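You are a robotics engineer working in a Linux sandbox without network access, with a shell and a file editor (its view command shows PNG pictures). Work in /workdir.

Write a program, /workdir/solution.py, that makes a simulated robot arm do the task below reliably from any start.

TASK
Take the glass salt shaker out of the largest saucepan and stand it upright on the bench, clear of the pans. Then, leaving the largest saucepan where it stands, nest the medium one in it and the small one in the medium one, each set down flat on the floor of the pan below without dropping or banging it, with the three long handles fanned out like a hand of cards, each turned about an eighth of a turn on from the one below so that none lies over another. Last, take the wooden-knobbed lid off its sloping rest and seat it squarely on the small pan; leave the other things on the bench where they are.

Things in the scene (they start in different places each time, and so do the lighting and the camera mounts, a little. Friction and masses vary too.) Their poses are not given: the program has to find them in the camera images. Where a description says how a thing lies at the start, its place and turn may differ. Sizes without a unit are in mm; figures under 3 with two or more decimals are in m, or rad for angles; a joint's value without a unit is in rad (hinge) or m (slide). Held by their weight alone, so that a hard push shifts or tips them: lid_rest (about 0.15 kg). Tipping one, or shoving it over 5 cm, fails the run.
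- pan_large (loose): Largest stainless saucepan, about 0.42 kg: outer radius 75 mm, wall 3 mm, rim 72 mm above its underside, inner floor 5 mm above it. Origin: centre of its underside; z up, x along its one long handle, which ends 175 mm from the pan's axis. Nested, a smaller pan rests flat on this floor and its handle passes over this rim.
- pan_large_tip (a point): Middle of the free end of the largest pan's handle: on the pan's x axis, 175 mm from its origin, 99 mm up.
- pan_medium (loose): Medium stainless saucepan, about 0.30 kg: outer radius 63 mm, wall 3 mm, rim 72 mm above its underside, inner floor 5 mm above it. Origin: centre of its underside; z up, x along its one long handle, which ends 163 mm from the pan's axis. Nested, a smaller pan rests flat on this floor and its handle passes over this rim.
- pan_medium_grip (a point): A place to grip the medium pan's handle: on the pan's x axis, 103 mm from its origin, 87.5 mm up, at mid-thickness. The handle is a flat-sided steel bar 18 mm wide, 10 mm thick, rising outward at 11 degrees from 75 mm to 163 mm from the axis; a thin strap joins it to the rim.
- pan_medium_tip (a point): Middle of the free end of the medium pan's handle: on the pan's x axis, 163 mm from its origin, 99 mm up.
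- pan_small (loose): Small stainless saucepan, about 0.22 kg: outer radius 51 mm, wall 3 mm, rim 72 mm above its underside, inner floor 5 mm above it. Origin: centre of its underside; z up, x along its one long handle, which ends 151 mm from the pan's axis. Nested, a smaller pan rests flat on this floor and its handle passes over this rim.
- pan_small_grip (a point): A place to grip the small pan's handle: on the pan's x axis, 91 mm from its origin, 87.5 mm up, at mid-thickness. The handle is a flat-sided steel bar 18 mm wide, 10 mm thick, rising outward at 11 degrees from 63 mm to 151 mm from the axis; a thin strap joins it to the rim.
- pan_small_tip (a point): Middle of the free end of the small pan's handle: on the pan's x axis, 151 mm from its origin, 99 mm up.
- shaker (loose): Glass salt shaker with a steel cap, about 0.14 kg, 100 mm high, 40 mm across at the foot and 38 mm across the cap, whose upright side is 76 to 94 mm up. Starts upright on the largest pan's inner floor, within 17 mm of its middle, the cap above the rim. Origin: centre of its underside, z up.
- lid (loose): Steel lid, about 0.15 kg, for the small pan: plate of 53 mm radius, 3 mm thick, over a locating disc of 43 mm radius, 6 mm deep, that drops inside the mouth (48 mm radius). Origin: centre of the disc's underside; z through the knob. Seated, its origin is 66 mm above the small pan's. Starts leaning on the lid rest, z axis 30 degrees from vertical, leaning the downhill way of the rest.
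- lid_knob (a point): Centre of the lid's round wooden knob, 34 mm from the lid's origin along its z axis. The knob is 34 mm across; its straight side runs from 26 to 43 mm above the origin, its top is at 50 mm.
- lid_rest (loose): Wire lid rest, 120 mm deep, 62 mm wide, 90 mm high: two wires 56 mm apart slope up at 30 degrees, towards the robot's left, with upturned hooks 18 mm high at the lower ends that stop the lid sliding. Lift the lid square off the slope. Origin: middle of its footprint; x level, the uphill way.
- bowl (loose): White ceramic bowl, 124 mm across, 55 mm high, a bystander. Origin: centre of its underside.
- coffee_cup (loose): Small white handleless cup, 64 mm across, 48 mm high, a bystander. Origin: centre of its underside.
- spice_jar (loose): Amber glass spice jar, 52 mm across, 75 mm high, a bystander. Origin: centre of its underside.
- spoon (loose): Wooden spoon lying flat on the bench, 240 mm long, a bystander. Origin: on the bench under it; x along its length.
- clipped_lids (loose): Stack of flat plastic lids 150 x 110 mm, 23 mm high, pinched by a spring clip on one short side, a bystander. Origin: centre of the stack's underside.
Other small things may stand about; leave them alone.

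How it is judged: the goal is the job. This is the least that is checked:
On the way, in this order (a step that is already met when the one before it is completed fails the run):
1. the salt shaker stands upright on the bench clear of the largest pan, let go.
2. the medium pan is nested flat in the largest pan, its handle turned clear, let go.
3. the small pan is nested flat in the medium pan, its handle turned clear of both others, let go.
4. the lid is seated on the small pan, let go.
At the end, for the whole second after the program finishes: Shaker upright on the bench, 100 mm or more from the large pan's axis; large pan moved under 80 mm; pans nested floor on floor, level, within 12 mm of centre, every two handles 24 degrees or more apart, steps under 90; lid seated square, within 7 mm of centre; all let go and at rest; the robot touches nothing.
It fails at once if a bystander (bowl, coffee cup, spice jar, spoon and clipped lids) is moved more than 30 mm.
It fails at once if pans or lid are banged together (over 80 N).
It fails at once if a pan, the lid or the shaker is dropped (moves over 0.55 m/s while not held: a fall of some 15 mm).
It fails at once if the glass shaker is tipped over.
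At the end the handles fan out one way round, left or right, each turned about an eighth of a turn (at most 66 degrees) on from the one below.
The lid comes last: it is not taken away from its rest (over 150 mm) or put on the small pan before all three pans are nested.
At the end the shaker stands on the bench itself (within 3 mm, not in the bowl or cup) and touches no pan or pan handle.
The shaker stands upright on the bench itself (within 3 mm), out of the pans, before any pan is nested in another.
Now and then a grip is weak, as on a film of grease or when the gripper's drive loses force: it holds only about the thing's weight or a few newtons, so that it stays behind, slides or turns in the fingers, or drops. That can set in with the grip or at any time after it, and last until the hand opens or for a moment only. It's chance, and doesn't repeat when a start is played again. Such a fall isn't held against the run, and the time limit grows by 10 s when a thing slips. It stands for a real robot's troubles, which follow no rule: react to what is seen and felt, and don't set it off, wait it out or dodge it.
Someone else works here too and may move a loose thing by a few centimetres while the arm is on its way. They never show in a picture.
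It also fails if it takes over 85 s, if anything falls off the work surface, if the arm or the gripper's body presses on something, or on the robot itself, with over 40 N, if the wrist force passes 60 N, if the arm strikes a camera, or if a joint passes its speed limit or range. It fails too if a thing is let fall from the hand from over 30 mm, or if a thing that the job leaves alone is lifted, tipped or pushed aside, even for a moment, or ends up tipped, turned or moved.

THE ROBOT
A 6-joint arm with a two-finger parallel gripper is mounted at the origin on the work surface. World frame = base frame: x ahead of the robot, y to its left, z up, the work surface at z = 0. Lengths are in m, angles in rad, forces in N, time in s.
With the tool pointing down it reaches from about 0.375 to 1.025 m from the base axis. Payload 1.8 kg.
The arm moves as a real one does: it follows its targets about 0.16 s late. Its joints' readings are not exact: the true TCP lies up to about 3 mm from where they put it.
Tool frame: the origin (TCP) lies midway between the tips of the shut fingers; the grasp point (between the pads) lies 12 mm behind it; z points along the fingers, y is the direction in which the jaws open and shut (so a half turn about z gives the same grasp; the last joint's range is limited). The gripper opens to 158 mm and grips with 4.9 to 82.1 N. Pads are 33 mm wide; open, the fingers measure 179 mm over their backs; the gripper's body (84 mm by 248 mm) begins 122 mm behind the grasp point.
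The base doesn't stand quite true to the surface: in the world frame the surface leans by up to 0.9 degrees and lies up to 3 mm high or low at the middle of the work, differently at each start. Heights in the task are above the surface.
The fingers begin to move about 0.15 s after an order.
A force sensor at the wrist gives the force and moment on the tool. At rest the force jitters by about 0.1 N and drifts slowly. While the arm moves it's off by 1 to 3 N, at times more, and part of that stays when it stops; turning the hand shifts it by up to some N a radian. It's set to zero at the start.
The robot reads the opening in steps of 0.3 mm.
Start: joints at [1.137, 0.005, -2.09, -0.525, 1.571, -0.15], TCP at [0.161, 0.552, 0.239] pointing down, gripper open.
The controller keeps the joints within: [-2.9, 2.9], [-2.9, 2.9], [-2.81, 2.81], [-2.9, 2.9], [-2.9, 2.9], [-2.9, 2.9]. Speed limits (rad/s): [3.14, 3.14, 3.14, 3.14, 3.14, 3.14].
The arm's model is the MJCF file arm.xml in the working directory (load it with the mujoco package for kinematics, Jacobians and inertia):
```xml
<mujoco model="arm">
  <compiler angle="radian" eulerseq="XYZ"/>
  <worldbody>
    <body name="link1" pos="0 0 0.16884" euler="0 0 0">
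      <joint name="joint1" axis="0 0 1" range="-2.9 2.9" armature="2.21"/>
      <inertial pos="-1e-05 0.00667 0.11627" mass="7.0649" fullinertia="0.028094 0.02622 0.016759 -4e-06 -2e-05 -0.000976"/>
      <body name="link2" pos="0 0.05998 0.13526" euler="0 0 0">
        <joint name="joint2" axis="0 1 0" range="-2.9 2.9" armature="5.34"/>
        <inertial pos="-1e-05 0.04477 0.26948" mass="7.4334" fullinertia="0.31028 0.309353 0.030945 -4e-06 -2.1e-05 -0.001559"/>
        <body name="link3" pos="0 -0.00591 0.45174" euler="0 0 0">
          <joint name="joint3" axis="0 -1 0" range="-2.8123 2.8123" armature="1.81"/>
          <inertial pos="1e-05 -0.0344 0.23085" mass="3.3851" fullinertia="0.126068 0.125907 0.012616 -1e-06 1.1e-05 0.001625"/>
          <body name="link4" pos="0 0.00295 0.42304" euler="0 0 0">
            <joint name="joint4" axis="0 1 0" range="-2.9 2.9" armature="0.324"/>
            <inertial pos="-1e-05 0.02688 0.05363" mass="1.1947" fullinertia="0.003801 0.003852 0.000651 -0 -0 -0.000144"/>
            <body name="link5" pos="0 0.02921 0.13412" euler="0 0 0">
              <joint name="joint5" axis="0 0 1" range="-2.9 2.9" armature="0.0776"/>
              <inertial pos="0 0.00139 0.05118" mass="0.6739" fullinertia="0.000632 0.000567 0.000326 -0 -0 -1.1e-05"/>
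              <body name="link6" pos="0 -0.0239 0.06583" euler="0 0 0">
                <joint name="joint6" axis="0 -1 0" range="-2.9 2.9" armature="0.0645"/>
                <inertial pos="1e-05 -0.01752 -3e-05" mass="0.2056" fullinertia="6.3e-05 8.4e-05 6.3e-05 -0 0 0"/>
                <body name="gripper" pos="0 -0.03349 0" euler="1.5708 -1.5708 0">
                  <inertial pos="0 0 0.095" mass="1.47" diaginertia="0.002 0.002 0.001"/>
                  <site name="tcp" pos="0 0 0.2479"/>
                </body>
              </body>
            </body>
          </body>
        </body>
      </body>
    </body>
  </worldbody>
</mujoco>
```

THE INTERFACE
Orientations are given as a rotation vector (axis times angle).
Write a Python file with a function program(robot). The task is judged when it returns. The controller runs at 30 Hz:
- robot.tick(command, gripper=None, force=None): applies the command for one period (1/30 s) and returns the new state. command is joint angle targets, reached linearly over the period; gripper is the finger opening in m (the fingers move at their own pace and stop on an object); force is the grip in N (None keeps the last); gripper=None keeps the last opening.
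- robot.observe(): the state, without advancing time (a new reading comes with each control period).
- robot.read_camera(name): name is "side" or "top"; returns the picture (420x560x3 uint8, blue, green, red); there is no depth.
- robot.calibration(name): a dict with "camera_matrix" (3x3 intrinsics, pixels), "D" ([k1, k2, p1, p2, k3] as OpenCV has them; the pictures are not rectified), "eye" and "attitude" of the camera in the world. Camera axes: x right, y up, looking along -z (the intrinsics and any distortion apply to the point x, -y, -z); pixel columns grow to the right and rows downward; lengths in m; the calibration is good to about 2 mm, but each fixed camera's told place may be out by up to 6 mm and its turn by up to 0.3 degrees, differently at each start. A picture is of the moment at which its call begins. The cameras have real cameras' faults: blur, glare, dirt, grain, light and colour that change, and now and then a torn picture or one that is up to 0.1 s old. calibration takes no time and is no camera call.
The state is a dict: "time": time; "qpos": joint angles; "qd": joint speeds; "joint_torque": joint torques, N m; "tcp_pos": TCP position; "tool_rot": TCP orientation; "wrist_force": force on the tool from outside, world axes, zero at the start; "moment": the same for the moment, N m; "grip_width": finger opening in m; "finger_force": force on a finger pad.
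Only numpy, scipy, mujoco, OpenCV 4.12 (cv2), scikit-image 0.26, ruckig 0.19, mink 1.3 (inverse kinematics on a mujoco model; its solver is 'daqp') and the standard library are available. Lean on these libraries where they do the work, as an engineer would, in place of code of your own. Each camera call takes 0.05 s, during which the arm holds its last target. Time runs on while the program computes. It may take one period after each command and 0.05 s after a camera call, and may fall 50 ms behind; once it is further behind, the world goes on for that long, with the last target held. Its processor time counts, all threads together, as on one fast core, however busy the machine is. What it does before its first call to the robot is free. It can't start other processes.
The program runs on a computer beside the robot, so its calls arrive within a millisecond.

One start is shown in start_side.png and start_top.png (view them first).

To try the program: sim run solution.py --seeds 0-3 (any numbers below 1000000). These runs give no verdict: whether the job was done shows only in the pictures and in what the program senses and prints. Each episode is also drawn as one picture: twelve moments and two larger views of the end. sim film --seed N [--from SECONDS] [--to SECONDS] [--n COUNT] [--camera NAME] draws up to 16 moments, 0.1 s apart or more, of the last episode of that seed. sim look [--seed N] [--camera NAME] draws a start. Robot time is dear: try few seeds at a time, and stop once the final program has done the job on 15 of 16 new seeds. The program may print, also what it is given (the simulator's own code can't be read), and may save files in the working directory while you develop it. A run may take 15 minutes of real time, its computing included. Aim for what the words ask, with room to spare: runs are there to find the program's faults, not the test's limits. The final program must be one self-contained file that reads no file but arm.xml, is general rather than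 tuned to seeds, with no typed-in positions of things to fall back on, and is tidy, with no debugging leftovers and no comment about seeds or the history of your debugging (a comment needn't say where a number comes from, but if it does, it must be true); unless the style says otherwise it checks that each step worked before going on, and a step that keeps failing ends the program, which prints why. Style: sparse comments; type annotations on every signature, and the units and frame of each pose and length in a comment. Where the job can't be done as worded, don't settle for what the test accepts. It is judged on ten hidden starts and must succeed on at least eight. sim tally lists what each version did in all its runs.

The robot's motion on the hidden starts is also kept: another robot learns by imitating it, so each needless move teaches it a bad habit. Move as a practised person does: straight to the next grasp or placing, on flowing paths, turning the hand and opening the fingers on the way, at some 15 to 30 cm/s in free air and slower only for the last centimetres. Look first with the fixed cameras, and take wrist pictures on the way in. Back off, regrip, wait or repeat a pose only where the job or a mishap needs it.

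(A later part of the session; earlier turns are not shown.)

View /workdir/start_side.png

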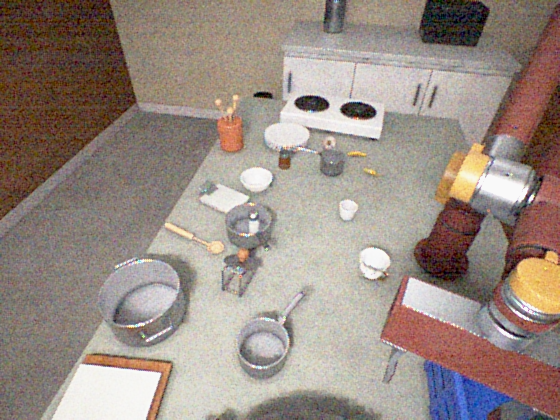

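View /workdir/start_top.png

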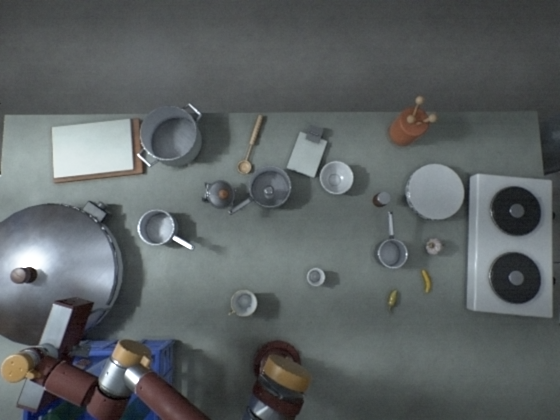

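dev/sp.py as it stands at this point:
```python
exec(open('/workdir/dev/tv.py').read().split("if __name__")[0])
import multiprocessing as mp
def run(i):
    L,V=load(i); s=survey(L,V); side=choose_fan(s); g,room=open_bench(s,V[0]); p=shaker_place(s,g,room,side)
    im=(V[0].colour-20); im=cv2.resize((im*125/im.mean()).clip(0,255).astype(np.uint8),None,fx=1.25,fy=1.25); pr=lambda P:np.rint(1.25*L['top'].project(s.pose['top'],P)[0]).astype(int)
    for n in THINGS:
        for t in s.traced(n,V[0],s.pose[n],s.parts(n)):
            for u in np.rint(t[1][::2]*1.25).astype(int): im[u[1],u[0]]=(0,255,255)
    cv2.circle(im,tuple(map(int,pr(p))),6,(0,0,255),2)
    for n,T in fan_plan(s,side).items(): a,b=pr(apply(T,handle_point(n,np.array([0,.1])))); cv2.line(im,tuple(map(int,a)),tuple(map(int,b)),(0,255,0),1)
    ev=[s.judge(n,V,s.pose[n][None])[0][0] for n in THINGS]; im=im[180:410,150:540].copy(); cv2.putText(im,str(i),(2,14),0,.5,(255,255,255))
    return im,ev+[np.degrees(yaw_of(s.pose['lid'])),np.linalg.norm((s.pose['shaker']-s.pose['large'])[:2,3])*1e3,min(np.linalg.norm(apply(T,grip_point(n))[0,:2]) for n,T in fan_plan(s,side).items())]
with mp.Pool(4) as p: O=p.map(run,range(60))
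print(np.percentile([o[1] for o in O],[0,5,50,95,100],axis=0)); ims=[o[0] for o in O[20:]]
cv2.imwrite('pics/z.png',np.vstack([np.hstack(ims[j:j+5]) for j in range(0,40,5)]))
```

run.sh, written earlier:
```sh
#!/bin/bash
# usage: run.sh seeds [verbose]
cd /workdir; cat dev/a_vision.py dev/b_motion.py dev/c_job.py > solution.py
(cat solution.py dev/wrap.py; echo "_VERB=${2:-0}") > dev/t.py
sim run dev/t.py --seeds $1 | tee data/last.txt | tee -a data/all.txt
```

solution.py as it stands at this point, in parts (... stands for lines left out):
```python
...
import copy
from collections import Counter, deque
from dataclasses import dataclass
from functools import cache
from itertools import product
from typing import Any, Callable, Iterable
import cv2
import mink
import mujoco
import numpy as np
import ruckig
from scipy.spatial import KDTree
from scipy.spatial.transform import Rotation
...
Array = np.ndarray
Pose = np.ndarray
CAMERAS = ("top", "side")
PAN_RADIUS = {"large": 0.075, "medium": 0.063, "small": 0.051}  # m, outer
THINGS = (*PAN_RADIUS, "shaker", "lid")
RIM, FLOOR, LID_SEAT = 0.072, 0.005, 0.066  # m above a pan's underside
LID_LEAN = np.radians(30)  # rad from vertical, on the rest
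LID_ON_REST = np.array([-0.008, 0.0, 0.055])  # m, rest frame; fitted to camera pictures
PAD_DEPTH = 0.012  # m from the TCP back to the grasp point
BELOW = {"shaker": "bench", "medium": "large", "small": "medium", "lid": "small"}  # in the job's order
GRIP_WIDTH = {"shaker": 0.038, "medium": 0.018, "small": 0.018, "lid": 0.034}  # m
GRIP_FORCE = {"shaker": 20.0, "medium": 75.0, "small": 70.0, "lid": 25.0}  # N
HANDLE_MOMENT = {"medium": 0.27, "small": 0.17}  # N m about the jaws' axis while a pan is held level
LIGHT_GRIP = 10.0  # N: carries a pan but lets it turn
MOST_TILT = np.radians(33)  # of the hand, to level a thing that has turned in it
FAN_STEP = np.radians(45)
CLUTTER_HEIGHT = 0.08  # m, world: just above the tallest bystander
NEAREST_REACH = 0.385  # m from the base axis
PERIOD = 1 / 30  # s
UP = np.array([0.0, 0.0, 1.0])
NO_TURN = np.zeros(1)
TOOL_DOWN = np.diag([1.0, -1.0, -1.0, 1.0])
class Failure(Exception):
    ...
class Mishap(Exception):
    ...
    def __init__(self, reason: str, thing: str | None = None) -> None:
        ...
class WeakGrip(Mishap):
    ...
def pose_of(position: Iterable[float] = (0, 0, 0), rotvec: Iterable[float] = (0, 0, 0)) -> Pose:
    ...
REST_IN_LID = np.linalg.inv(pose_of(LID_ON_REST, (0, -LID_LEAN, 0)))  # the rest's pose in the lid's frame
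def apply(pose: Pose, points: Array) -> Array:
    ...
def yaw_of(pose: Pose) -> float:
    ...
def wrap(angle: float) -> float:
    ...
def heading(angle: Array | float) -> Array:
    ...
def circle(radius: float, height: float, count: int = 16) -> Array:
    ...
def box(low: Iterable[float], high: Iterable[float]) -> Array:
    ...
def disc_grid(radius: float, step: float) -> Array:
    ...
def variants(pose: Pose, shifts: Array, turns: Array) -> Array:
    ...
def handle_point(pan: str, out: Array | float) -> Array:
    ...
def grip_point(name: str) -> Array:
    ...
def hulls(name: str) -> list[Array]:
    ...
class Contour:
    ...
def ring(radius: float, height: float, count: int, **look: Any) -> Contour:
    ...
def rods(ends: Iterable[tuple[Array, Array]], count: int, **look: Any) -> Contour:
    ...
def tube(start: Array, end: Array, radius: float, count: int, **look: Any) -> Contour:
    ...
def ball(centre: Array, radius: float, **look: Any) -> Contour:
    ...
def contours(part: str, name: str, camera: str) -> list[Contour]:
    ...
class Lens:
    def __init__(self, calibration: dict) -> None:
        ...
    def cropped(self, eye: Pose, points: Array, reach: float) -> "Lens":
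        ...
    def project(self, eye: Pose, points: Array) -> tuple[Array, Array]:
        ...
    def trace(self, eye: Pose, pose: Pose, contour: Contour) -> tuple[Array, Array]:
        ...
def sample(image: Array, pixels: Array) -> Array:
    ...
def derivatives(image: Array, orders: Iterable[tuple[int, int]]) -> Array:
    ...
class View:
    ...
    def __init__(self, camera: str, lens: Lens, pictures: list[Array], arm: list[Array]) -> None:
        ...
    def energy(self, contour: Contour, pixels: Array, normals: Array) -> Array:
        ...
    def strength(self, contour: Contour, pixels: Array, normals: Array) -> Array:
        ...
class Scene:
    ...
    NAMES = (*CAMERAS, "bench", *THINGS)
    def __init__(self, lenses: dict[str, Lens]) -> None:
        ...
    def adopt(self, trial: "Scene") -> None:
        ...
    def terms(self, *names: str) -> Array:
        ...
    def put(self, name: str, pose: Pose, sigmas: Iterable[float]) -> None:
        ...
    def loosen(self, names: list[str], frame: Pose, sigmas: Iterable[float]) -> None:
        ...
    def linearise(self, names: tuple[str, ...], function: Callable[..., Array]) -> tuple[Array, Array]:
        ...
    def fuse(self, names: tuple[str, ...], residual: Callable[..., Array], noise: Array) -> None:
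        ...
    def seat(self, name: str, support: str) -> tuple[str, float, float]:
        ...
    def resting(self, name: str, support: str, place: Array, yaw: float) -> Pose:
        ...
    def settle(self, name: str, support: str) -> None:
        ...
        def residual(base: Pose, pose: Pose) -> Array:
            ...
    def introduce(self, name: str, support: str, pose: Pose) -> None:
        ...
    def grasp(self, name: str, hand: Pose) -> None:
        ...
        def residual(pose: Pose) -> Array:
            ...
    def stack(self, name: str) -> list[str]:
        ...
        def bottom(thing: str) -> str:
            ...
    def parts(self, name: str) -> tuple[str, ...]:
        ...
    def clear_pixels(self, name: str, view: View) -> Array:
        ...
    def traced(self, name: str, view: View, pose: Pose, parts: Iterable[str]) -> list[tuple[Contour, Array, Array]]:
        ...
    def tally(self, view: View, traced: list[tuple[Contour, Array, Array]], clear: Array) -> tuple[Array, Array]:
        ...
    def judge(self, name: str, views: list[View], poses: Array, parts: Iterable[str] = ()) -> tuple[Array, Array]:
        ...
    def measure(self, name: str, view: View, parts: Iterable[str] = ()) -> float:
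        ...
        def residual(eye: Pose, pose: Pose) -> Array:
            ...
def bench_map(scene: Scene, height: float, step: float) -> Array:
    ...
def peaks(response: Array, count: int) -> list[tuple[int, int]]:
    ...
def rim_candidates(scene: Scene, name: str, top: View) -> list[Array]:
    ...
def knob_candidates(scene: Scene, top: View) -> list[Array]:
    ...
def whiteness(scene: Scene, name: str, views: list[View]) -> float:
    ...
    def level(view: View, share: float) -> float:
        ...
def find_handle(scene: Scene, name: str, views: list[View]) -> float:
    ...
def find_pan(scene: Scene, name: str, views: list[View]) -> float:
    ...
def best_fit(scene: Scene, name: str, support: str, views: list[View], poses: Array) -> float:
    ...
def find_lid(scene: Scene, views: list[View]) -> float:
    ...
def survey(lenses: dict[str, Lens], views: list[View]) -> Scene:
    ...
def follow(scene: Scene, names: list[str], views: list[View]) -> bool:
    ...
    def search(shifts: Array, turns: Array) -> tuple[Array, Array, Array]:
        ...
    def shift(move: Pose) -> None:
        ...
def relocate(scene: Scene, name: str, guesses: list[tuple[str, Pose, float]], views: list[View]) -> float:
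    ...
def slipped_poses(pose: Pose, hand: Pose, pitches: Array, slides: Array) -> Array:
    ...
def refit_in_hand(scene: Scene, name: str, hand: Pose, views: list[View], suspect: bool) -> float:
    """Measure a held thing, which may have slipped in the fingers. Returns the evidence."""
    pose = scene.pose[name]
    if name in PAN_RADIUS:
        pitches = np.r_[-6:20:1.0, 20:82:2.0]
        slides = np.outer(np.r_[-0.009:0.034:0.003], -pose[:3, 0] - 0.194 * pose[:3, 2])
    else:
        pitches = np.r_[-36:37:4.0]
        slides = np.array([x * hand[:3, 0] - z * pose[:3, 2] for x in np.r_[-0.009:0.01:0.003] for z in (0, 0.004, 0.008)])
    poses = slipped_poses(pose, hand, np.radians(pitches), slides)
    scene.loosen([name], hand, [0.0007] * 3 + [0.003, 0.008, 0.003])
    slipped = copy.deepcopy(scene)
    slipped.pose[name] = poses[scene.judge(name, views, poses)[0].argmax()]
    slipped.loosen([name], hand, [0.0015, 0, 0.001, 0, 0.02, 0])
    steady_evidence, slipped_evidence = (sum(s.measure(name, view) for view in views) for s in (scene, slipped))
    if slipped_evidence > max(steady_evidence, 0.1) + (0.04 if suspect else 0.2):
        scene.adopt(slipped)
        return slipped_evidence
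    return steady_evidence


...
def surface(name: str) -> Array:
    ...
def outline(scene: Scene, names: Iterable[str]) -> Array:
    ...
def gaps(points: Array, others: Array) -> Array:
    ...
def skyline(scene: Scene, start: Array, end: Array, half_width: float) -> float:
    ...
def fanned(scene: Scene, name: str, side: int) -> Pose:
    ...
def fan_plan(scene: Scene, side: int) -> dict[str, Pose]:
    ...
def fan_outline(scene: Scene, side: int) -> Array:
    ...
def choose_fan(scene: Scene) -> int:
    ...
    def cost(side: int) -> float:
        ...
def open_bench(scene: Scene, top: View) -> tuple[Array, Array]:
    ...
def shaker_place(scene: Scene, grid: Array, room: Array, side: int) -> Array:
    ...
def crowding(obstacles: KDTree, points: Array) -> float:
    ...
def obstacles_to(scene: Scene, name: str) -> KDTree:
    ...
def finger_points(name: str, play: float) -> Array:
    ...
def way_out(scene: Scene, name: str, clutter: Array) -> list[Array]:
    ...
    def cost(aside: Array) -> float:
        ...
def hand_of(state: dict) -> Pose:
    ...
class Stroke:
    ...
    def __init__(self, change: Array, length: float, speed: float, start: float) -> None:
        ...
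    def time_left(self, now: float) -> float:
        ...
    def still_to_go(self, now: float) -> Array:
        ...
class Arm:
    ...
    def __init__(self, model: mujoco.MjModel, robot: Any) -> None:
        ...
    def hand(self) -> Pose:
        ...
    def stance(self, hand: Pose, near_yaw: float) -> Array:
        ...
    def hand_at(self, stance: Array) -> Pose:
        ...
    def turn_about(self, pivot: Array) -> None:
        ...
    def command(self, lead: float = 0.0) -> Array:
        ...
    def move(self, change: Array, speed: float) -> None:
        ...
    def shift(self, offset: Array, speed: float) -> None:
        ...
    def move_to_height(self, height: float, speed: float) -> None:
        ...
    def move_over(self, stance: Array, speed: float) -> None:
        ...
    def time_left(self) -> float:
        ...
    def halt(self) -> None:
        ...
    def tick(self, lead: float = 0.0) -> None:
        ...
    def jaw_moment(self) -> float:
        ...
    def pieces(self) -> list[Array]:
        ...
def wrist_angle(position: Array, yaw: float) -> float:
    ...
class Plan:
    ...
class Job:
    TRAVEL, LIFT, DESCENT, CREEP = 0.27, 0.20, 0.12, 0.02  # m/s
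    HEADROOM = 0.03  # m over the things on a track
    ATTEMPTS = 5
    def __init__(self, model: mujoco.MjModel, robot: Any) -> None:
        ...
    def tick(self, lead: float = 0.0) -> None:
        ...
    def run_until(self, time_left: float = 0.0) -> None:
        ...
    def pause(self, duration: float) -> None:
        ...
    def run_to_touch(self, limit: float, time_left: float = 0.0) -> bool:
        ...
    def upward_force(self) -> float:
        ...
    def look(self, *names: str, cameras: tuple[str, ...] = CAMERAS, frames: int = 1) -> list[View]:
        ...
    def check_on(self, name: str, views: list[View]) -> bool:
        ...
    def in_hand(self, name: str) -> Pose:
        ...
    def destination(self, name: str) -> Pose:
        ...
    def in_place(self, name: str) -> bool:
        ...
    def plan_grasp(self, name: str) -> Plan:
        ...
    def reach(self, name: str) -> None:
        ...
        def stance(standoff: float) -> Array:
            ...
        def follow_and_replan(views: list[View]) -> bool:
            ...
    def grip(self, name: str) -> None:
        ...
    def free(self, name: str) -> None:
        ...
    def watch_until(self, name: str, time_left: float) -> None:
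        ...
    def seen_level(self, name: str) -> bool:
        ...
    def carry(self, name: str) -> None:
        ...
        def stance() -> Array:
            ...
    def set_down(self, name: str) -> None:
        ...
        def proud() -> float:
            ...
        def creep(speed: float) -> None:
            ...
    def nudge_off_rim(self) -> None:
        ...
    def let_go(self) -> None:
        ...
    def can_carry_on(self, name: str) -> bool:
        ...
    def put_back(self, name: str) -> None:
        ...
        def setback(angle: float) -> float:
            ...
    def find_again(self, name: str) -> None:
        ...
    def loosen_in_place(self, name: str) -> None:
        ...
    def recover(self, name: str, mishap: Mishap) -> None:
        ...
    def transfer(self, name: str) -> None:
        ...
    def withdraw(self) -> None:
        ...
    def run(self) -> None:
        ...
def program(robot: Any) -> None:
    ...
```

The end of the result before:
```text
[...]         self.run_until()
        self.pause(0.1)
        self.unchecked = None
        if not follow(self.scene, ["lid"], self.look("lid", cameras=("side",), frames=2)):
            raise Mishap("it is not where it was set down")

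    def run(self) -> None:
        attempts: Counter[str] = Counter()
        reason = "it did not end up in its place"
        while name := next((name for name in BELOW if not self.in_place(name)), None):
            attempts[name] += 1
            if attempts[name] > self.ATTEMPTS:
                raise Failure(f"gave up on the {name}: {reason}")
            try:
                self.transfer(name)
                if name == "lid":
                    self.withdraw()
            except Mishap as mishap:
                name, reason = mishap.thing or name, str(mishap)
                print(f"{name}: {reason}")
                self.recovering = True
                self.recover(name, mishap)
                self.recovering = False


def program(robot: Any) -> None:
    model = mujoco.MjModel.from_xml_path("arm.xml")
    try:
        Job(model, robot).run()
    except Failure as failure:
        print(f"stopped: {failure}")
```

```bash
cd /workdir && sed -n 325,535p dev/a_vision.py; sim tally
```

```text
        effect, terms = np.vstack(blocks) * sigmas, self.terms(*names)
        self.cov[np.ix_(terms, terms)] += effect @ effect.T

    def linearise(self, names: tuple[str, ...], function: Callable[..., Array]) -> tuple[Array, Array]:
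        poses = [self.pose[name] for name in names]
        value = function(*poses)
        columns = [function(*poses[:i], poses[i] @ pose_of(step[:3], step[3:]), *poses[i + 1:]) - value
                   for i in range(len(poses)) for step in 1e-4 * np.eye(6)]
        return value, np.array(columns).T / 1e-4

    def fuse(self, names: tuple[str, ...], residual: Callable[..., Array], noise: Array) -> None:
        """Use the fact that residual(*poses) is zero, to within the noise covariance."""
        value, jacobian = self.linearise(names, residual)
        terms = self.terms(*names)
        cross = self.cov[:, terms] @ jacobian.T
        gain = np.linalg.solve(jacobian @ cross[terms] + noise, cross.T).T
        self.cov = self.cov - gain @ cross.T
        self.cov = (self.cov + self.cov.T) / 2
        for name, step in zip(self.NAMES, (-gain @ value).reshape(-1, 6)):
            if name in self.pose:
                self.pose[name] = self.pose[name] @ pose_of(step[:3], step[3:])

    def seat(self, name: str, support: str) -> tuple[str, float, float]:
        """The frame a thing rests in, its height (m) in that frame and its lean (rad)."""
        if support == "rest":
            return "bench", LID_ON_REST[2], LID_LEAN
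        if support == "bench":
            return "bench", 0.0, 0.0
        return support, LID_SEAT if name == "lid" else FLOOR, 0.0

    def resting(self, name: str, support: str, place: Array, yaw: float) -> Pose:
        """The pose of a thing on a support, at a world xy place (m) and yaw (rad)."""
        frame, height, lean = self.seat(name, support)
        normal, origin = self.pose["bench"][:3, 2], self.pose[frame][:3, 3]
        z = origin[2] + height - normal[:2] @ (place[:2] - origin[:2])
        return (pose_of((*place[:2], z), np.cross(UP, normal))
                @ pose_of(rotvec=yaw * UP) @ pose_of(rotvec=(0, -lean, 0)))

    def settle(self, name: str, support: str) -> None:
        """Use the fact that a thing rests on a support."""
        self.support[name] = support
        frame, height, lean = self.seat(name, support)

        def residual(base: Pose, pose: Pose) -> Array:
            local = np.linalg.solve(base, pose)
            return np.array([local[2, 3] - height, local[2, 0] - np.sin(lean), local[2, 1]])

        sigmas = [0.001, 0.015, 0.015] if lean else [0.0003, 0.002, 0.002]
        self.fuse((frame, name), residual, np.diag(np.square(sigmas)))

    def introduce(self, name: str, support: str, pose: Pose) -> None:
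        """Start a thing's estimate afresh from a rough pose."""
        self.put(name, pose, [0.006, 0.006, 0.01, 0.05, 0.05, 0.06])
        self.settle(name, support)

    def grasp(self, name: str, hand: Pose) -> None:
        """Use the fact that the jaws have centred a thing and squared it to the pads."""
        self.support[name] = "hand"
        self.loosen([name], hand, [0.0007, 0.01, 0.0005, 0.05, 0.008, 0.1])

        def residual(pose: Pose) -> Array:
            local = np.linalg.solve(hand, pose)
            return np.array([apply(local, grip_point(name))[0, 1], local[1, 2], local[1, 0] * (name in PAN_RADIUS)])

        self.fuse((name,), residual, np.diag(np.square([0.0005, 0.005, 0.005])))

    def stack(self, name: str) -> list[str]:
        """The things that stand in or on one another with this one."""
        def bottom(thing: str) -> str:
            return bottom(self.support[thing]) if self.support[thing] in THINGS else thing
        return [thing for thing in self.support if bottom(thing) == bottom(name)]

    def parts(self, name: str) -> tuple[str, ...]:
        support = self.support[name]
        if name == "shaker":
            return ("cap",)
        if name == "lid":
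            return ("plate", "knob", "rest") if support == "rest" else ("bead", "knob")
        return ("rim", "handle") if support in THINGS else ("rim", "handle", "wall")

    def clear_pixels(self, name: str, view: View) -> Array:
        """1 where neither the arm nor another thing stands in the way of this one, else 0."""
        eye, pieces = self.pose[view.camera], list(view.arm)
        depth = {thing: np.linalg.norm(self.pose[thing][:3, 3] - eye[:3, 3]) for thing in self.support}
        for other in set(self.support) - set(self.stack(name)):
            if depth[other] < depth[name] or (view.camera == "top" and self.support[name] != "hand"):
                pieces += [apply(self.pose[other], piece) for piece in hulls(other)]
        mask = np.ones(view.wood.shape, np.float32)
        for piece in pieces:
            cv2.fillConvexPoly(mask, cv2.convexHull(np.rint(view.lens.project(eye, piece)[0]).astype(np.int32)), 0)
        return cv2.erode(mask, np.ones((3, 3)))

    def traced(self, name: str, view: View, pose: Pose, parts: Iterable[str]) -> list[tuple[Contour, Array, Array]]:
        eye, result = self.pose[view.camera], []
        sight = np.linalg.solve(self.pose[name], eye)[:3, 3]
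        for contour in (c for part in parts for c in contours(part, name, view.camera)):
            if contour.near_side:
                facing = np.cross(contour.tangents, UP) @ sight > 0.3 * np.hypot(*sight[:2])
                contour = copy.copy(contour)
                contour.points, contour.tangents = contour.points[facing], contour.tangents[facing]
                if not facing.any():
                    continue
            result.append((contour, *view.lens.trace(eye, pose, contour)))
        return result

    def tally(self, view: View, traced: list[tuple[Contour, Array, Array]], clear: Array) -> tuple[Array, Array]:
        """Weighted sums of the edge strength, and of the share of the contours in view."""
        evidence = in_view = 0.0
        for contour, pixels, normals in traced:
            seen = contour.weight * sample(clear, pixels)
            evidence += (seen * view.strength(contour, pixels, normals)).mean(-1)
            in_view += seen.mean(-1)
        return evidence, in_view

    def judge(self, name: str, views: list[View], poses: Array, parts: Iterable[str] = ()) -> tuple[Array, Array]:
        """The evidence for each of a stack of poses, and the weight of the contours in view."""
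        tallies = [self.tally(view, self.traced(name, view, poses, parts or self.parts(name)),
                              self.clear_pixels(name, view)) for view in views]
        return sum(t[0] for t in tallies), sum(t[1] for t in tallies)

    def measure(self, name: str, view: View, parts: Iterable[str] = ()) -> float:
        """Refine the estimate from the edges near where a thing is expected. Returns the evidence."""
        names, clear = (view.camera, name), self.clear_pixels(name, view)
        traced = self.traced(name, view, self.pose[name], parts or self.parts(name))

        _, jacobian = self.linearise(names, lambda eye, pose: view.lens.trace(eye, pose, traced[0][0])[0].mean(0))
        terms = self.terms(*names)
        spread = jacobian @ self.cov[np.ix_(terms, terms)] @ jacobian.T + 0.25 * np.eye(2)
        shifts = disc_grid(min(3 * np.sqrt(np.linalg.eigvalsh(spread)[1]), 7.0), 0.5)
        evidence, in_view = self.tally(view, [(c, p + shifts[:, None], n) for c, p, n in traced], clear)
        best = np.argmax(evidence - 0.03 * np.sum(shifts @ np.linalg.inv(spread) * shifts, 1))
        if in_view[best] < 0.4 or evidence[best] < 0.03 * in_view[best]:
            return float(evidence[best])

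        offsets, found = np.linspace(-1.75, 1.75, 15), []
        for contour, pixels, normals in (t for t in traced if t[0].exact):
            pixels = pixels + shifts[best]
            strips = pixels + offsets[:, None, None] * normals
            energy = np.mean([view.energy(contour, strips + k * normals[:, ::-1] * (-1, 1), normals)
                              for k in (-1, 0, 1)], 0)
            peak, height = energy.argmax(0), np.maximum(energy.max(0), 0)
            strength = height / (height + 0.025 + 1.5 * view.grain)
            good = (peak % 14 > 0) & (strength > 0.25) & (sample(clear, pixels) > 0.99)
            found.append((contour, good, (pixels + offsets[peak, None] * normals)[good], normals[good], strength[good]))
        edges, normals, strength = (np.concatenate([f[i] for f in found]) for i in (2, 3, 4))

        def residual(eye: Pose, pose: Pose) -> Array:
            model = np.vstack([view.lens.trace(eye, pose, contour)[0][good] for contour, good, *_ in found])
            return np.sum((model - edges) * normals, 1)

        if len(edges) >= 8:
            # Lighting and camera shake shift, swell and stretch a thing's outline as a whole.
            a, b = normals.T
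            shared = 0.4 * np.column_stack([a, b, a * a, b * b, 2 * a * b])
            self.fuse(names, residual, np.diag((0.6 / strength) ** 2) + shared @ shared.T)
        return float(evidence[best])


# ---------------------------------------------------------------- finding things

def bench_map(scene: Scene, height: float, step: float) -> Array:
    """A grid of world points (m) at a height above the bench, over the arm's working area."""
    x, y = np.meshgrid(np.arange(0.2, 0.85, step), np.arange(-0.62, 0.62, step), indexing="ij")
    return apply(scene.pose["bench"], np.stack([x - scene.pose["bench"][0, 3], y, 0 * x + height], -1))


def peaks(response: Array, count: int) -> list[tuple[int, int]]:
    found = np.argwhere(response == cv2.dilate(response, np.ones((9, 9))))
    return [tuple(index) for index in found[np.argsort(-response[tuple(found.T)])[:count]]]


def rim_candidates(scene: Scene, name: str, top: View) -> list[Array]:
    """World places (m) at which the top view shows a ring of this pan's size."""
    step, count = 0.003, 32
    grid = bench_map(scene, RIM, step)
    pixels = top.lens.project(scene.pose["top"], grid)[0]
    rim = contours("rim", name, "top")[0]
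    normals = top.lens.trace(scene.pose["top"], scene.pose["bench"], ring(0.05, RIM, count))[1]
    slides = np.rint(circle(PAN_RADIUS[name] - 0.0015, 0, count)[:, :2] / step).astype(int)
    votes = np.zeros(grid.shape[:2], np.float32)
    for i in range(count // 2):
        strength = top.strength(rim, pixels, normals[i])
        votes += np.roll(strength, slides[i], (0, 1)) + np.roll(strength, -slides[i], (0, 1))
    return [grid[index] for index in peaks(votes, 4)]


def knob_candidates(scene: Scene, top: View) -> list[Array]:
    """World places (m) at which the top view shows a wood-coloured spot of the knob's size."""
    grid = bench_map(scene, LID_ON_REST[2] + 0.032, 0.003)
    spots = cv2.GaussianBlur(top.wood, (0, 0), 2.5) - cv2.GaussianBlur(top.wood, (0, 0), 5)
    return [grid[index] for index in peaks(sample(spots, top.lens.project(scene.pose["top"], grid)[0]), 8)]


def whiteness(scene: Scene, name: str, views: list[View]) -> float:
    """Log brightness of a pan's inside over its surroundings: above zero in both views for crockery."""
    def level(view: View, share: float) -> float:
        points = apply(scene.pose[name], circle(share * PAN_RADIUS[name], RIM, 32))
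        return float(np.log(np.median(sample(view.colour, view.lens.project(scene.pose[view.camera], points)[0]))))
    return min(level(view, 0.7) - level(view, 1.4) for view in views)


def find_handle(scene: Scene, name: str, views: list[View]) -> float:
    """Turn a pan to where its handle is seen. Returns the evidence for the handle."""
    poses = variants(scene.pose[name], np.zeros((1, 2)), np.radians(np.arange(0, 360, 1.5)))
    evidence = scene.judge(name, views, poses, ("handle",))[0]
    scene.introduce(name, scene.support[name], poses[evidence.argmax()])
    return float(evidence.max())


def find_pan(scene: Scene, name: str, views: list[View]) -> float:
    """Add a pan on the bench. Returns the evidence for it."""
version 1, dev/grab.py: 2 runs, on seeds 0-1; peak wrist force 0 N, highest fall 0 mm, largest shift of a thing to be left alone 0 mm
version 2, dev/grab.py: 18 runs, on seeds 2-19; peak wrist force 3 N, highest fall 0 mm, largest shift of a thing to be left alone 0 mm
version 3, dev/mv.py: 1 runs, on seeds 3; peak wrist force 2 N, highest fall 0 mm, largest shift of a thing to be left alone 0 mm
version 4, dev/t.py: 1 runs, on seeds 3; peak wrist force 8 N, highest fall 0 mm, largest shift of a thing to be left alone 1 mm
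version 5, dev/t.py: 6 runs, on seeds 4-9; peak wrist force 10 N, highest fall 0 mm, largest shift of a thing to be left alone 5 mm
version 6, dev/grab.py: 40 runs, on seeds 100-139; peak wrist force 3 N, highest fall 0 mm, largest shift of a thing to be left alone 0 mm
version 7, dev/t.py: 3 runs, on seeds 2,105,139; peak wrist force 9 N, highest fall 1 mm, largest shift of a thing to be left alone 4 mm
version 8, dev/t.py: 2 runs, on seeds 10-11; peak wrist force 38 N, highest fall 7 mm, largest shift of a thing to be left alone 4 mm
The program as it stands hasn't run.
```

```bash
cd /workdir && python - <<'E'
p='dev/a_vision.py'; s=open(p).read()
s=s.replace("""    if slipped_evidence > max(steady_evidence, 0.1) + (0.04 if suspect else 0.2):
""","""    # The fingers hide much of the lid, so that a wrong pose can fit it well.
    margin = {"lid": (0.4, 0.3)}.get(name, (0.2, 0.04))[suspect]
    if slipped_evidence > max(steady_evidence, 0.2) + margin:
""")
open(p,'w').write(s)
E
cat dev/a_vision.py dev/b_motion.py dev/c_job.py > solution.py; (OPENBLAS_NUM_THREADS=1 timeout 900 python dev/sp.py | tail -30)
```

```bash
cd /workdir && dev/run.sh 200-203 0
```

```text
[[  2.151   2.126   2.73    2.177   1.166  47.218   0.776   0.389]
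 [  2.832   2.507   2.772   2.218   1.427  58.804   3.484   0.404]
 [  3.668   3.759   3.612   2.596   2.147  94.542  14.243   0.491]
 [  4.194   4.194   4.351   2.897   2.779 119.843  21.137   0.676]
 [  4.284   4.26    4.47    3.055   2.883 125.558  23.495   0.691]]
```

```text
seed 200: ran (34.8 s, 0.45 s of it while the program computed)
  peaks (forces smoothed over 0.04 s; joint_speed as a share of its limit): {'wrist_N': 20.87, 'joint_speed': 0.26}
  printed:
    medium: it came to rest too high
    LOG 688303351924
      7.55   settle shaker [ -29.5 -211.6   -0.6] [ 0.1 -0.1]
     13.38 !! set_down it came to rest too high
     13.98   refit medium True 1.29 [  8.7  -0.3 -13. ] [-0.1 -6.7 -0. ] !!
     16.78   settle medium [ 0.9 -0.1  0.4] [ 0.2 -0. ]
     24.48   settle small [ 0.6 -0.8 -0.9] [ 0.1 -0.1]
     32.13   settle lid [-0.4 -1.7  2.4] [ 0.1 -0. ]
     33.40 end
seed 201: ran (32.95 s, 0.43 s of it while the program computed)
  peaks (forces smoothed over 0.04 s; joint_speed as a share of its limit): {'wrist_N': 9.19, 'joint_speed': 0.66}
  printed:
    LOG 669829946821
      7.93   settle shaker [-124.   40.    2.] [0.1 0.1]
     16.23   settle medium [-0.  -0.7 -3.1] [0. 0.]
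     23.00   settle small [ 0.7 -0.7  0.4] [-0.   0.1]
     30.25   settle lid [ 1.3  0.2 -3.5] [ 0.  -0.1]
     31.55 end
seed 202: ran (33.37 s, 0.42 s of it while the program computed)
  peaks (forces smoothed over 0.04 s; joint_speed as a share of its limit): {'wrist_N': 8.51, 'joint_speed': 0.48}
  printed:
    LOG 678828277652
      7.35   settle shaker [  86.8 -116.1    2.4] [ 0.2 -0.1]
     15.62   settle medium [ 0.6 -0.8 -3.6] [-0.   0.2]
     23.65   settle small [1.1 0.1 1.2] [-0.2  0.2]
     30.67   settle lid [ 1.1  1.1 -0. ] [0.3 0.1]
     31.97 end
seed 203: ran (39.93 s, 0.69 s of it while the program computed)
  peaks (forces smoothed over 0.04 s; joint_speed as a share of its limit): {'wrist_N': 11.29, 'joint_speed': 0.69}; upsets: ['pan_medium was moved 23 mm at 14.2 s']
  printed:
    shaker: it is not where it was set down
    LOG 706243750257
      7.22   settle shaker [-58.9 125.6  -0.6] [0.1 0.1]
      9.05   follow ['shaker'] False [0. 0. 0.]  72 ms
      9.05 !! reach it is not where it was set down
     10.28 !! relocate shaker bench 0.48 [0.493 0.127 0.   ] 0
     12.49 !! relocate shaker bench 2.57 [0.492 0.126 0.   ] 0
     14.41   follow ['medium'] True [-11.2  19.4  -0. ] MOVED 94 ms
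     20.84   settle medium [0.4 0.6 0.8] [0.1 0. ]
     28.41 > seen_level small
     30.27   settle small [ 0.5  0.9 -0.9] [ 0.1 -0. ]
     37.26   settle lid [ 1.5 -0.9 -1.3] [ 0.1 -0.1]
     38.52 end
seed 200 drawn, picture: /workdir/pics/film_77_200.png
seed 201 drawn, picture: /workdir/pics/film_77_201.png
seed 202 drawn, picture: /workdir/pics/film_77_202.png
seed 203 drawn, picture: /workdir/pics/film_77_203.png
4 run
```

```bash
cd /workdir && cat dev/an.py; python dev/an.py 688303351924 e 7 18; python dev/an.py 688303351924 f 9.5 14.2 2
```

```bash
cd /workdir && python dev/an.py 706243750257 e 0 14; python dev/an.py 706243750257 p 8.5 10.5
```

View /workdir/pics/z.png

```text
import sys
exec(open('/workdir/solution.py').read()); exec(open('/workdir/dev/tv.py').read().split("if __name__")[0].replace("exec(open('/workdir/dev/a_vision.py').read())",""))
def get(tag): return pickle.load(open(glob.glob(f'/workdir/data/r_*{tag}*.pkl')[0],'rb'))
def mkview(cam,K,col,arm):
    l=Lens.__new__(Lens); l.matrix=K; l.maps=np.meshgrid(np.arange(col.shape[1],dtype=np.float32),np.arange(col.shape[0],dtype=np.float32)); return View(cam,l,[col-20],arm)
def mkscene(d): s=Scene.__new__(Scene); s.__dict__=copy.deepcopy(d); return s
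def tile(ims,n,f):
    while len(ims)%n: ims.append(0*ims[0])
    cv2.imwrite(f,np.vstack([np.hstack(ims[j:j+n]) for j in range(0,len(ims),n)]))
if __name__=='__main__':
    L=get(sys.argv[1]); mode=sys.argv[2]; a,b=(map(float,sys.argv[3:5]) if len(sys.argv)>3 else (0,99))
    if mode=='e': print('\n'.join(e for e in L['ev'] if a<=float(e[:6])<=b))
    if mode=='p':
        ims=[]
        for t,n,cam,K,col,arm,s0,s1 in L['looks']:
            if a<=t<=b:
                im=draw(mkscene(s1),mkview(cam,K,col,arm),n,80,4); cv2.putText(im,'%.1f %s'%(t,n),(4,16),0,.5,(0,255,255)); ims.append(im)
        tile(ims,5,'pics/z.png')
    if mode=='f':
        for s in L['states'][::int(sys.argv[5]) if len(sys.argv)>5 else 1]:
            if a<=s['time']<=b: print('%.2f'%s['time'],np.round(s['tcp_pos']*1e3,1),np.round(s['wrist_force'],1),np.round(s['moment'],2),'%.1f %.1f'%(s['grip_width']*1e3,s['finger_force']))
  7.55   settle shaker [ -29.5 -211.6   -0.6] [ 0.1 -0.1]
  7.55 > let_go
  7.75 > reach medium
  8.75    measure shaker bench top ev 0.00/0.00 d [0. 0. 0.] [0. 0. 0.] cam [0. 0. 0.]
  8.75    measure shaker bench side ev 1.81/3.00 d [-0.1 -0.4  0.1] [-0.  -0.   0.2] cam [-0.  -0.1  0.1]
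  8.75   follow ['shaker'] True [-0.1 -0.4  0.1]  70 ms
  8.78    measure medium bench top ev 0.89/1.73 d [-0.  -0.5 -0. ] [ 0. -0.  0.] cam [-0.  0. -0.]
  8.78    measure medium bench side ev 1.22/4.20 d [0.3 0.7 0.2] [-0.1  0.  -0. ] cam [ 0.2 -0.3  0.1]
  8.78   follow ['medium'] True [0.3 0.2 0.1]  109 ms
  9.17    measure medium bench side ev 1.04/3.38 d [-0.7  0.4  0. ] [-0.  0. -0.] cam [-0.1 -0.1  0. ]
  9.17   follow ['medium'] True [-0.7  0.4  0. ]  64 ms
  9.67 > grip medium
 10.28    measure medium hand side ev 0.63/2.14 d [ 0.2  0.5 -1.1] [-0.1 -0.4 -0.1] cam [ 0.  -0.5 -0.2]
 10.28 > carry medium
 12.05    measure large bench top ev 1.12/1.92 d [-0.1 -0.1 -0.1] [ 0.  0. -0.] cam [0.  0.  0.2]
 12.05    measure large bench side ev 2.13/4.20 d [ 0.  -0.   0.1] [-0.1  0.   0. ] cam [-0.  -0.3 -0. ]
 12.05   follow ['large'] True [-0.1 -0.1  0.1]  115 ms
 12.88    measure medium hand side ev 0.52/2.40 d [ 0.2  0.6 -1.3] [-0.1 -0.6 -0.2] cam [ 0.1 -0.4  0. ]
 12.88    measure medium hand side ev 0.50/2.38 d [-0.7 -0.2 -1.4] [-0.1 -0.7 -0.2] cam [ 0.4 -0.3  0.1]
 12.88   refit medium False 0.52 [ 0.6  0.4 -1.3] [-0.1 -0.6 -0.2] 
 12.88    measure large bench side ev 1.14/2.64 d [-0. -0. -0.] [-0. -0. -0.] cam [-0.   0.1  0.2]
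 12.88   follow ['large'] True [-0. -0. -0.]  54 ms
 12.88 > set_down medium
 13.38 !! set_down it came to rest too high
 13.38 > recover medium
 13.38 > can_carry_on medium
 13.98    measure medium hand top ev 0.26/1.08 d [-0.6 -0.1 -0.1] [ 0.  0. -0.] cam [ 0.2 -0.1  0.2]
 13.98    measure medium hand side ev 0.20/2.42 d [ 1.3  1.3 -2.8] [-0.1 -0.9 -0. ] cam [-0.1 -0.7  0.3]
 13.98    measure medium hand top ev 0.29/1.08 d [ 0.7  0.3 -0.3] [-0.  -0.1  0. ] cam [-0.1  0.1  0. ]
 13.98    measure medium hand side ev 1.00/2.32 d [ 0.9  0.6 -1.4] [-0.1 -0.6 -0.1] cam [-0.  -0.1  0.2]
 13.98   refit medium True 1.29 [  8.7  -0.3 -13. ] [-0.1 -6.7 -0. ] !!
 13.98 > carry medium
 14.52    measure large bench top ev -0.08/0.49 d [0. 0. 0.] [0. 0. 0.] cam [0. 0. 0.]
 14.52    measure large bench side ev 0.95/2.75 d [ 0.4  0.1 -0. ] [-0.  0. -0.] cam [-0.  -0.1  0. ]
 14.52   follow ['large'] True [ 0.4  0.1 -0. ]  90 ms
 15.38    measure medium hand side ev 0.37/2.47 d [ 0.4  0.2 -0.4] [-0.1 -0.4 -0.1] cam [-0.   0.1  0. ]
 15.38    measure medium hand side ev 0.37/2.48 d [-0.6 -0.1 -1.5] [-0.1 -0.7 -0.1] cam [ 0.2 -0.   0.1]
 15.38   refit medium False 0.37 [ 0.4 -0.2 -0.4] [-0.1 -0.4 -0.1] 
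 15.38    measure large bench side ev 0.95/2.64 d [ 0.3  0.1 -0. ] [-0.  0. -0.] cam [-0. -0.  0.]
 15.38   follow ['large'] True [ 0.3  0.1 -0. ]  59 ms
 15.38 > set_down medium
 16.78   settle medium [ 0.9 -0.1  0.4] [ 0.2 -0. ]
 16.78 > let_go
 16.98 > reach small
9.50 [ 385.1 -262.5  106.2] [-0.3  0.  -0.2] [-0.04  0.07 -0.01] 51.9 0.0
9.57 [ 385.3 -262.7   98.3] [ 0.2 -0.4 -0.7] [-0.02 -0.   -0.  ] 51.9 0.0
9.63 [ 385.1 -262.7   90.8] [ 0.1  0.3 -0.8] [-0.03  0.01 -0.02] 51.9 0.0
9.70 [ 384.8 -262.4   84.4] [-0.3 -0.7 -1.4] [-0.01  0.02 -0.  ] 51.9 0.0
9.77 [ 384.7 -262.3   80.3] [-0.2 -1.1 -1.2] [-0.01  0.02 -0.  ] 51.9 0.0
9.83 [ 384.9 -262.5   78.3] [-0.2 -0.3 -0.8] [-0.02  0.02  0.01] 50.8 0.0
9.90 [ 385.1 -262.6   77.5] [ 0.2 -0.1 -0.5] [-0.    0.02 -0.  ] 44.2 0.0
9.97 [ 385.1 -262.6   77.2] [ 0.1 -0.2 -0.4] [-0.01  0.03 -0.  ] 35.6 0.0
10.03 [ 385.  -262.5   76.9] [-0.  -0.2 -0.3] [-0.    0.02  0.01] 26.5 0.0
10.10 [ 385.2 -262.6   76.8] [ 0.8  0.  -0.1] [-0.32 -0.31  0.57] 17.7 69.7
10.17 [ 385.1 -262.7   76.8] [-0.7  0.4  2.4] [ 0.14  0.18 -0.06] 17.7 74.9
10.23 [ 385.2 -262.6   76.7] [-1.   0.9  4.3] [ 0.32  0.31 -0.06] 17.7 74.9
10.35 [ 385.3 -262.6   76.7] [-0.9  1.5  6.3] [ 0.41  0.4  -0.07] 17.7 74.9
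10.42 [ 385.3 -262.6   76.7] [-1.1  1.6  6.3] [ 0.42  0.4  -0.08] 17.7 74.9
10.48 [ 385.2 -262.6   76.7] [-0.   0.2  3.6] [ 0.15  0.14 -0.05] 17.7 74.9
10.55 [ 383.4 -261.2   77.1] [ 0.1 -2.  -3. ] [-0.29 -0.27  0.07] 17.7 74.9
10.62 [ 380.7 -257.    79.4] [-0.8  1.3 -5.1] [ 0.41 -0.16 -0.03] 17.7 74.9
10.68 [ 379.3 -255.8   86.3] [ 0.   0.9 -5.7] [ 0.33 -0.11 -0.02] 17.7 74.9
10.75 [ 380.4 -257.    98. ] [ 1.1  0.3 -4.7] [ 0.11 -0.22  0.01] 17.7 74.9
10.82 [ 381.4 -257.7  110.9] [ 0.4 -0.7 -4.2] [ 0.17 -0.28  0.01] 17.7 74.9
10.88 [ 381.3 -258.1  123.8] [-0.6 -0.3 -4.4] [ 0.12 -0.16 -0.01] 17.7 74.9
10.95 [ 381.6 -257.9  136.9] [-0.1  0.1 -3.4] [ 0.23 -0.24 -0.  ] 17.7 74.9
11.02 [ 381.6 -258.2  149.9] [-0.3 -0.6 -4.3] [ 0.13 -0.15  0.  ] 17.7 74.9
11.08 [ 382.  -258.3  162.5] [-0.2  0.  -2.9] [ 0.18 -0.25  0.01] 17.7 74.9
11.15 [ 382.1 -258.7  173.5] [ 0.3 -0.3 -0.4] [ 0.1  -0.17  0.02] 17.7 74.9
11.22 [ 382.8 -257.3  181.8] [-1.6 -2.  -1.6] [-0.15 -0.01  0.01] 17.7 74.9
11.28 [ 385.5 -251.6  186.8] [-0.2 -0.9 -1.9] [ 0.   -0.15  0.01] 17.7 74.9
11.35 [ 389.2 -242.9  189.4] [-1.6 -1.  -3.1] [-0.06 -0.06  0.01] 17.7 74.9
11.42 [ 394.8 -231.2  190.6] [-1.5 -1.  -2.6] [ 0.08 -0.13 -0.  ] 17.7 74.9
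11.48 [ 401.6 -217.8  191.6] [-0.5 -1.2 -3.5] [ 0.07 -0.12 -0.  ] 17.7 74.9
11.55 [ 409.5 -202.9  192.6] [ 0.2 -0.2 -4.3] [ 0.1  -0.23  0.01] 17.7 74.9
11.62 [ 416.6 -187.1  192.6] [-1.6 -0.7 -2.1] [ 0.13 -0.22  0.  ] 17.7 74.9
11.68 [ 423.1 -170.6  192.1] [-1.4 -1.4 -3. ] [ 0.16 -0.21  0.  ] 17.7 74.9
11.75 [ 429.7 -153.9  192.4] [-2.  -0.9 -2. ] [ 0.21 -0.12 -0.  ] 17.7 74.9
11.82 [ 437.1 -137.8  193. ] [ 0.5 -0.2 -4.8] [ 0.18 -0.24 -0.01] 17.7 74.9
11.88 [ 444.1 -121.7  193. ] [-0.1 -0.9 -3.8] [ 0.13 -0.2   0.01] 17.7 74.9
12.00 [456.3 -92.7 192.4] [ 0.5 -0.4 -3.7] [-0.05 -0.08 -0.  ] 17.7 74.9
12.12 [467.9 -65.2 191.8] [ 1.   0.5 -4.1] [ 0.03 -0.36  0.07] 17.7 74.9
12.18 [474.  -50.3 191.4] [-1.  -1.2 -2.7] [-0.27  0.03  0.05] 17.7 74.9
12.25 [481.7 -33.4 191.3] [ 1.3  0.8 -3.7] [ 0.33 -0.31 -0.02] 17.7 74.9
12.32 [489.2 -17.9 191.1] [-0.  -0.6 -3.4] [ 0.27 -0.24 -0.01] 17.7 74.9
12.38 [496.1  -3.9 189.4] [ 0.5  0.6 -3. ] [ 0.25 -0.31 -0.01] 17.7 74.9
12.45 [501.4   8.3 185.7] [ 0.3  1.7 -2. ] [ 0.37 -0.33 -0.02] 17.7 74.9
12.52 [504.9  17.2 180.7] [ 0.2  1.9 -2.9] [ 0.31 -0.3  -0.01] 17.7 74.9
12.58 [507.5  23.3 175.8] [-0.2  1.2 -4.4] [ 0.37 -0.26 -0.01] 17.7 74.9
12.65 [509.8  26.4 172.9] [ 0.1  0.6 -4.7] [ 0.27 -0.28 -0.01] 17.7 74.9
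12.72 [511.8  28.  171.9] [-0.2 -0.3 -3.7] [ 0.23 -0.26 -0.  ] 17.7 74.9
12.78 [513.4  28.8 172.2] [ 0.  -0.1 -3.8] [ 0.21 -0.25 -0.  ] 17.7 74.9
12.95 [515.1  29.8 173.1] [ 0.9  0.6 -3.6] [ 0.13 -0.54  0.12] 17.7 75.0
13.02 [515.4  29.3 173.1] [ 0.  -1.6 -3.4] [ 0.02 -0.42  0.06] 17.7 75.0
13.08 [515.9  30.4 172.1] [-0.8 -0.3 -3. ] [ 0.31 -0.17 -0.02] 17.7 75.0
13.15 [516.6  30.1 169.4] [-0.3 -0.5 -3.2] [ 0.16 -0.12  0.01] 17.7 75.0
13.22 [518.8  29.8 165.9] [-0.7 -0.2 -3.7] [ 0.17 -0.19 -0.01] 17.7 75.0
13.28 [520.8  29.7 160.8] [ 0.4 -0.4 -2.4] [ 0.14 -0.39  0.03] 17.7 75.0
13.35 [519.8  29.7 152.2] [-0.4  0.2 -2.6] [ 0.13 -0.06  0.01] 17.7 75.0
13.42 [522.7  29.9 147.6] [-8.8  5.1 21.1] [ 0.12  2.91 -0.61] 17.7 75.0
13.48 [527.8  27.7 145.8] [10.5 -5.5  3.9] [-0.87 -2.03  0.55] 17.7 75.0
13.55 [517.6  29.2 139. ] [-5.9 -1.8 -7.7] [-0.44  0.77  0.02] 17.7 75.0
13.62 [518.4  32.4 141.7] [ 0.7  4.3 -6. ] [ 1.14 -0.24 -0.15] 17.7 75.0
13.68 [521.2  28.7 146.6] [-1.5 -2.  -1.8] [-0.27  0.28 -0.01] 17.7 75.0
13.75 [520.9  31.3 147.1] [ 1.   2.5 -3.5] [ 0.57 -0.42  0.03] 17.7 75.0
14.02 [519.7  29.9 147.8] [-0.1 -1.4 -3.8] [-0.04 -0.18  0.01] 17.7 75.0
14.08 [519.7  30.9 147.9] [ 0.   0.6 -3.6] [ 0.36 -0.24 -0.01] 17.7 75.0
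14.15 [519.5  30.1 148.4] [-0.2 -0.8 -3.7] [ 0.04 -0.19  0.02] 17.7 75.0
```

```text
  0.65 surveyed fan 1 {'large': (0.418, -0.022, -87), 'medium': (0.364, 0.439, -26), 'small': (0.484, -0.326, 166), 'shaker': (0.427, -0.015, 0), 'lid': (0.575, -0.158, 103)}
  0.65 > reach shaker
  2.95    measure large bench top ev 2.05/3.00 d [ 0.  -0.4 -0.5] [0.  0.1 0.3] cam [-0.1  0.   1.8]
  2.95    measure large bench side ev 0.93/2.99 d [0.3 0.2 0.1] [ 0. -0. -0.] cam [-0.  -0.2 -0.1]
  2.95   follow ['shaker', 'large'] True [-0.   0.  -0.4]  137 ms
  2.95    measure shaker large top ev 1.01/1.50 d [0.4 0.5 0. ] [-0.  0.  0.] cam [-0.1 -0.1  0.1]
  2.95    measure shaker large side ev 0.54/0.89 d [-0.5 -0.  -0.1] [ 0.  -0.1  0. ] cam [ 0.1 -0.  -0. ]
  2.95   follow ['shaker'] True [-0.1  0.5 -0. ]  79 ms
  3.37    measure large bench side ev 1.26/3.60 d [-0.   0.3  0. ] [-0.   0.  -0.2] cam [ 0.  -0.1 -0. ]
  3.37   follow ['shaker', 'large'] True [0.1 0.  0. ]  84 ms
  3.37    measure shaker large side ev 1.61/3.00 d [-0.1 -0.5  0.1] [-0.  0.  0.] cam [ 0.   0.1 -0.1]
  3.37   follow ['shaker'] True [-0.1 -0.5  0.1]  42 ms
  3.87 > grip shaker
  4.48    measure shaker hand side ev 0.86/1.53 d [-0.5 -0.6  0.1] [-0.1  0.1  0.3] cam [ 1.1 -0.2  0. ]
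  4.48 > carry shaker
  5.68 > set_down shaker
  7.22   settle shaker [-58.9 125.6  -0.6] [0.1 0.1]
  7.22 > let_go
  7.42 > reach medium
  9.05    measure shaker bench top ev -0.06/1.50 d [0. 0. 0.] [0. 0. 0.] cam [0. 0. 0.]
  9.05    measure shaker bench side ev 0.00/0.00 d [0. 0. 0.] [0. 0. 0.] cam [0. 0. 0.]
  9.05   follow ['shaker'] False [0. 0. 0.]  72 ms
  9.05 !! reach it is not where it was set down
  9.05 > recover shaker
  9.05 > let_go
  9.08 > find_again shaker
 10.20    measure shaker bench top ev 0.48/1.50 d [ 1.1 -0.4 -0. ] [0. 0. 0.] cam [-0.   0.   0.1]
 10.20    measure shaker bench side ev 0.00/0.00 d [0. 0. 0.] [0. 0. 0.] cam [0. 0. 0.]
 10.20    measure shaker large top ev 0.06/1.50 d [-2.2 -2.4 -0. ] [ 0. -0. -0.] cam [ 0.1  0.1 -0. ]
 10.20    measure shaker large side ev -0.01/0.37 d [0. 0. 0.] [0. 0. 0.] cam [0. 0. 0.]
 10.28    measure shaker bench top ev 0.48/1.50 d [ 1.1 -0.4 -0. ] [0. 0. 0.] cam [-0.   0.   0.1]
 10.28    measure shaker bench side ev 0.00/0.00 d [0. 0. 0.] [0. 0. 0.] cam [0. 0. 0.]
 10.28 !! relocate shaker bench 0.48 [0.493 0.127 0.   ] 0
 12.43    measure shaker bench top ev 0.78/1.50 d [ 0.6  1.4 -0. ] [-0. -0.  0.] cam [-0.  -0.1  0.1]
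 12.43    measure shaker bench side ev 1.79/3.00 d [-0.5 -1.1  0.1] [ 0.  -0.1  0. ] cam [ 0.2  0.3 -0.1]
 12.43    measure shaker large top ev 0.00/0.00 d [0. 0. 0.] [0. 0. 0.] cam [0. 0. 0.]
 12.43    measure shaker large side ev -0.26/3.00 d [0. 0. 0.] [0. 0. 0.] cam [0. 0. 0.]
 12.49    measure shaker bench top ev 0.78/1.50 d [ 0.6  1.4 -0. ] [-0. -0.  0.] cam [-0.  -0.1  0.1]
 12.49    measure shaker bench side ev 1.79/3.00 d [-0.5 -1.1  0.1] [ 0.  -0.1  0. ] cam [ 0.2  0.3 -0.1]
 12.49 !! relocate shaker bench 2.57 [0.492 0.126 0.   ] 0
 12.49 > reach medium
 13.99    measure medium bench top ev 1.50/2.12 d [ 0.  -0.1 -0.1] [-0.  -0.   0.1] cam [ 0.  -0.1  0. ]
 13.99    measure medium bench side ev 1.70/4.20 d [ 0.1 -0.1  0.1] [-0.  -0.  -0.2] cam [-0.  -0.1 -0.2]
 13.99   follow ['medium'] True [ 0.1 -0.2 -0. ]  117 ms
```

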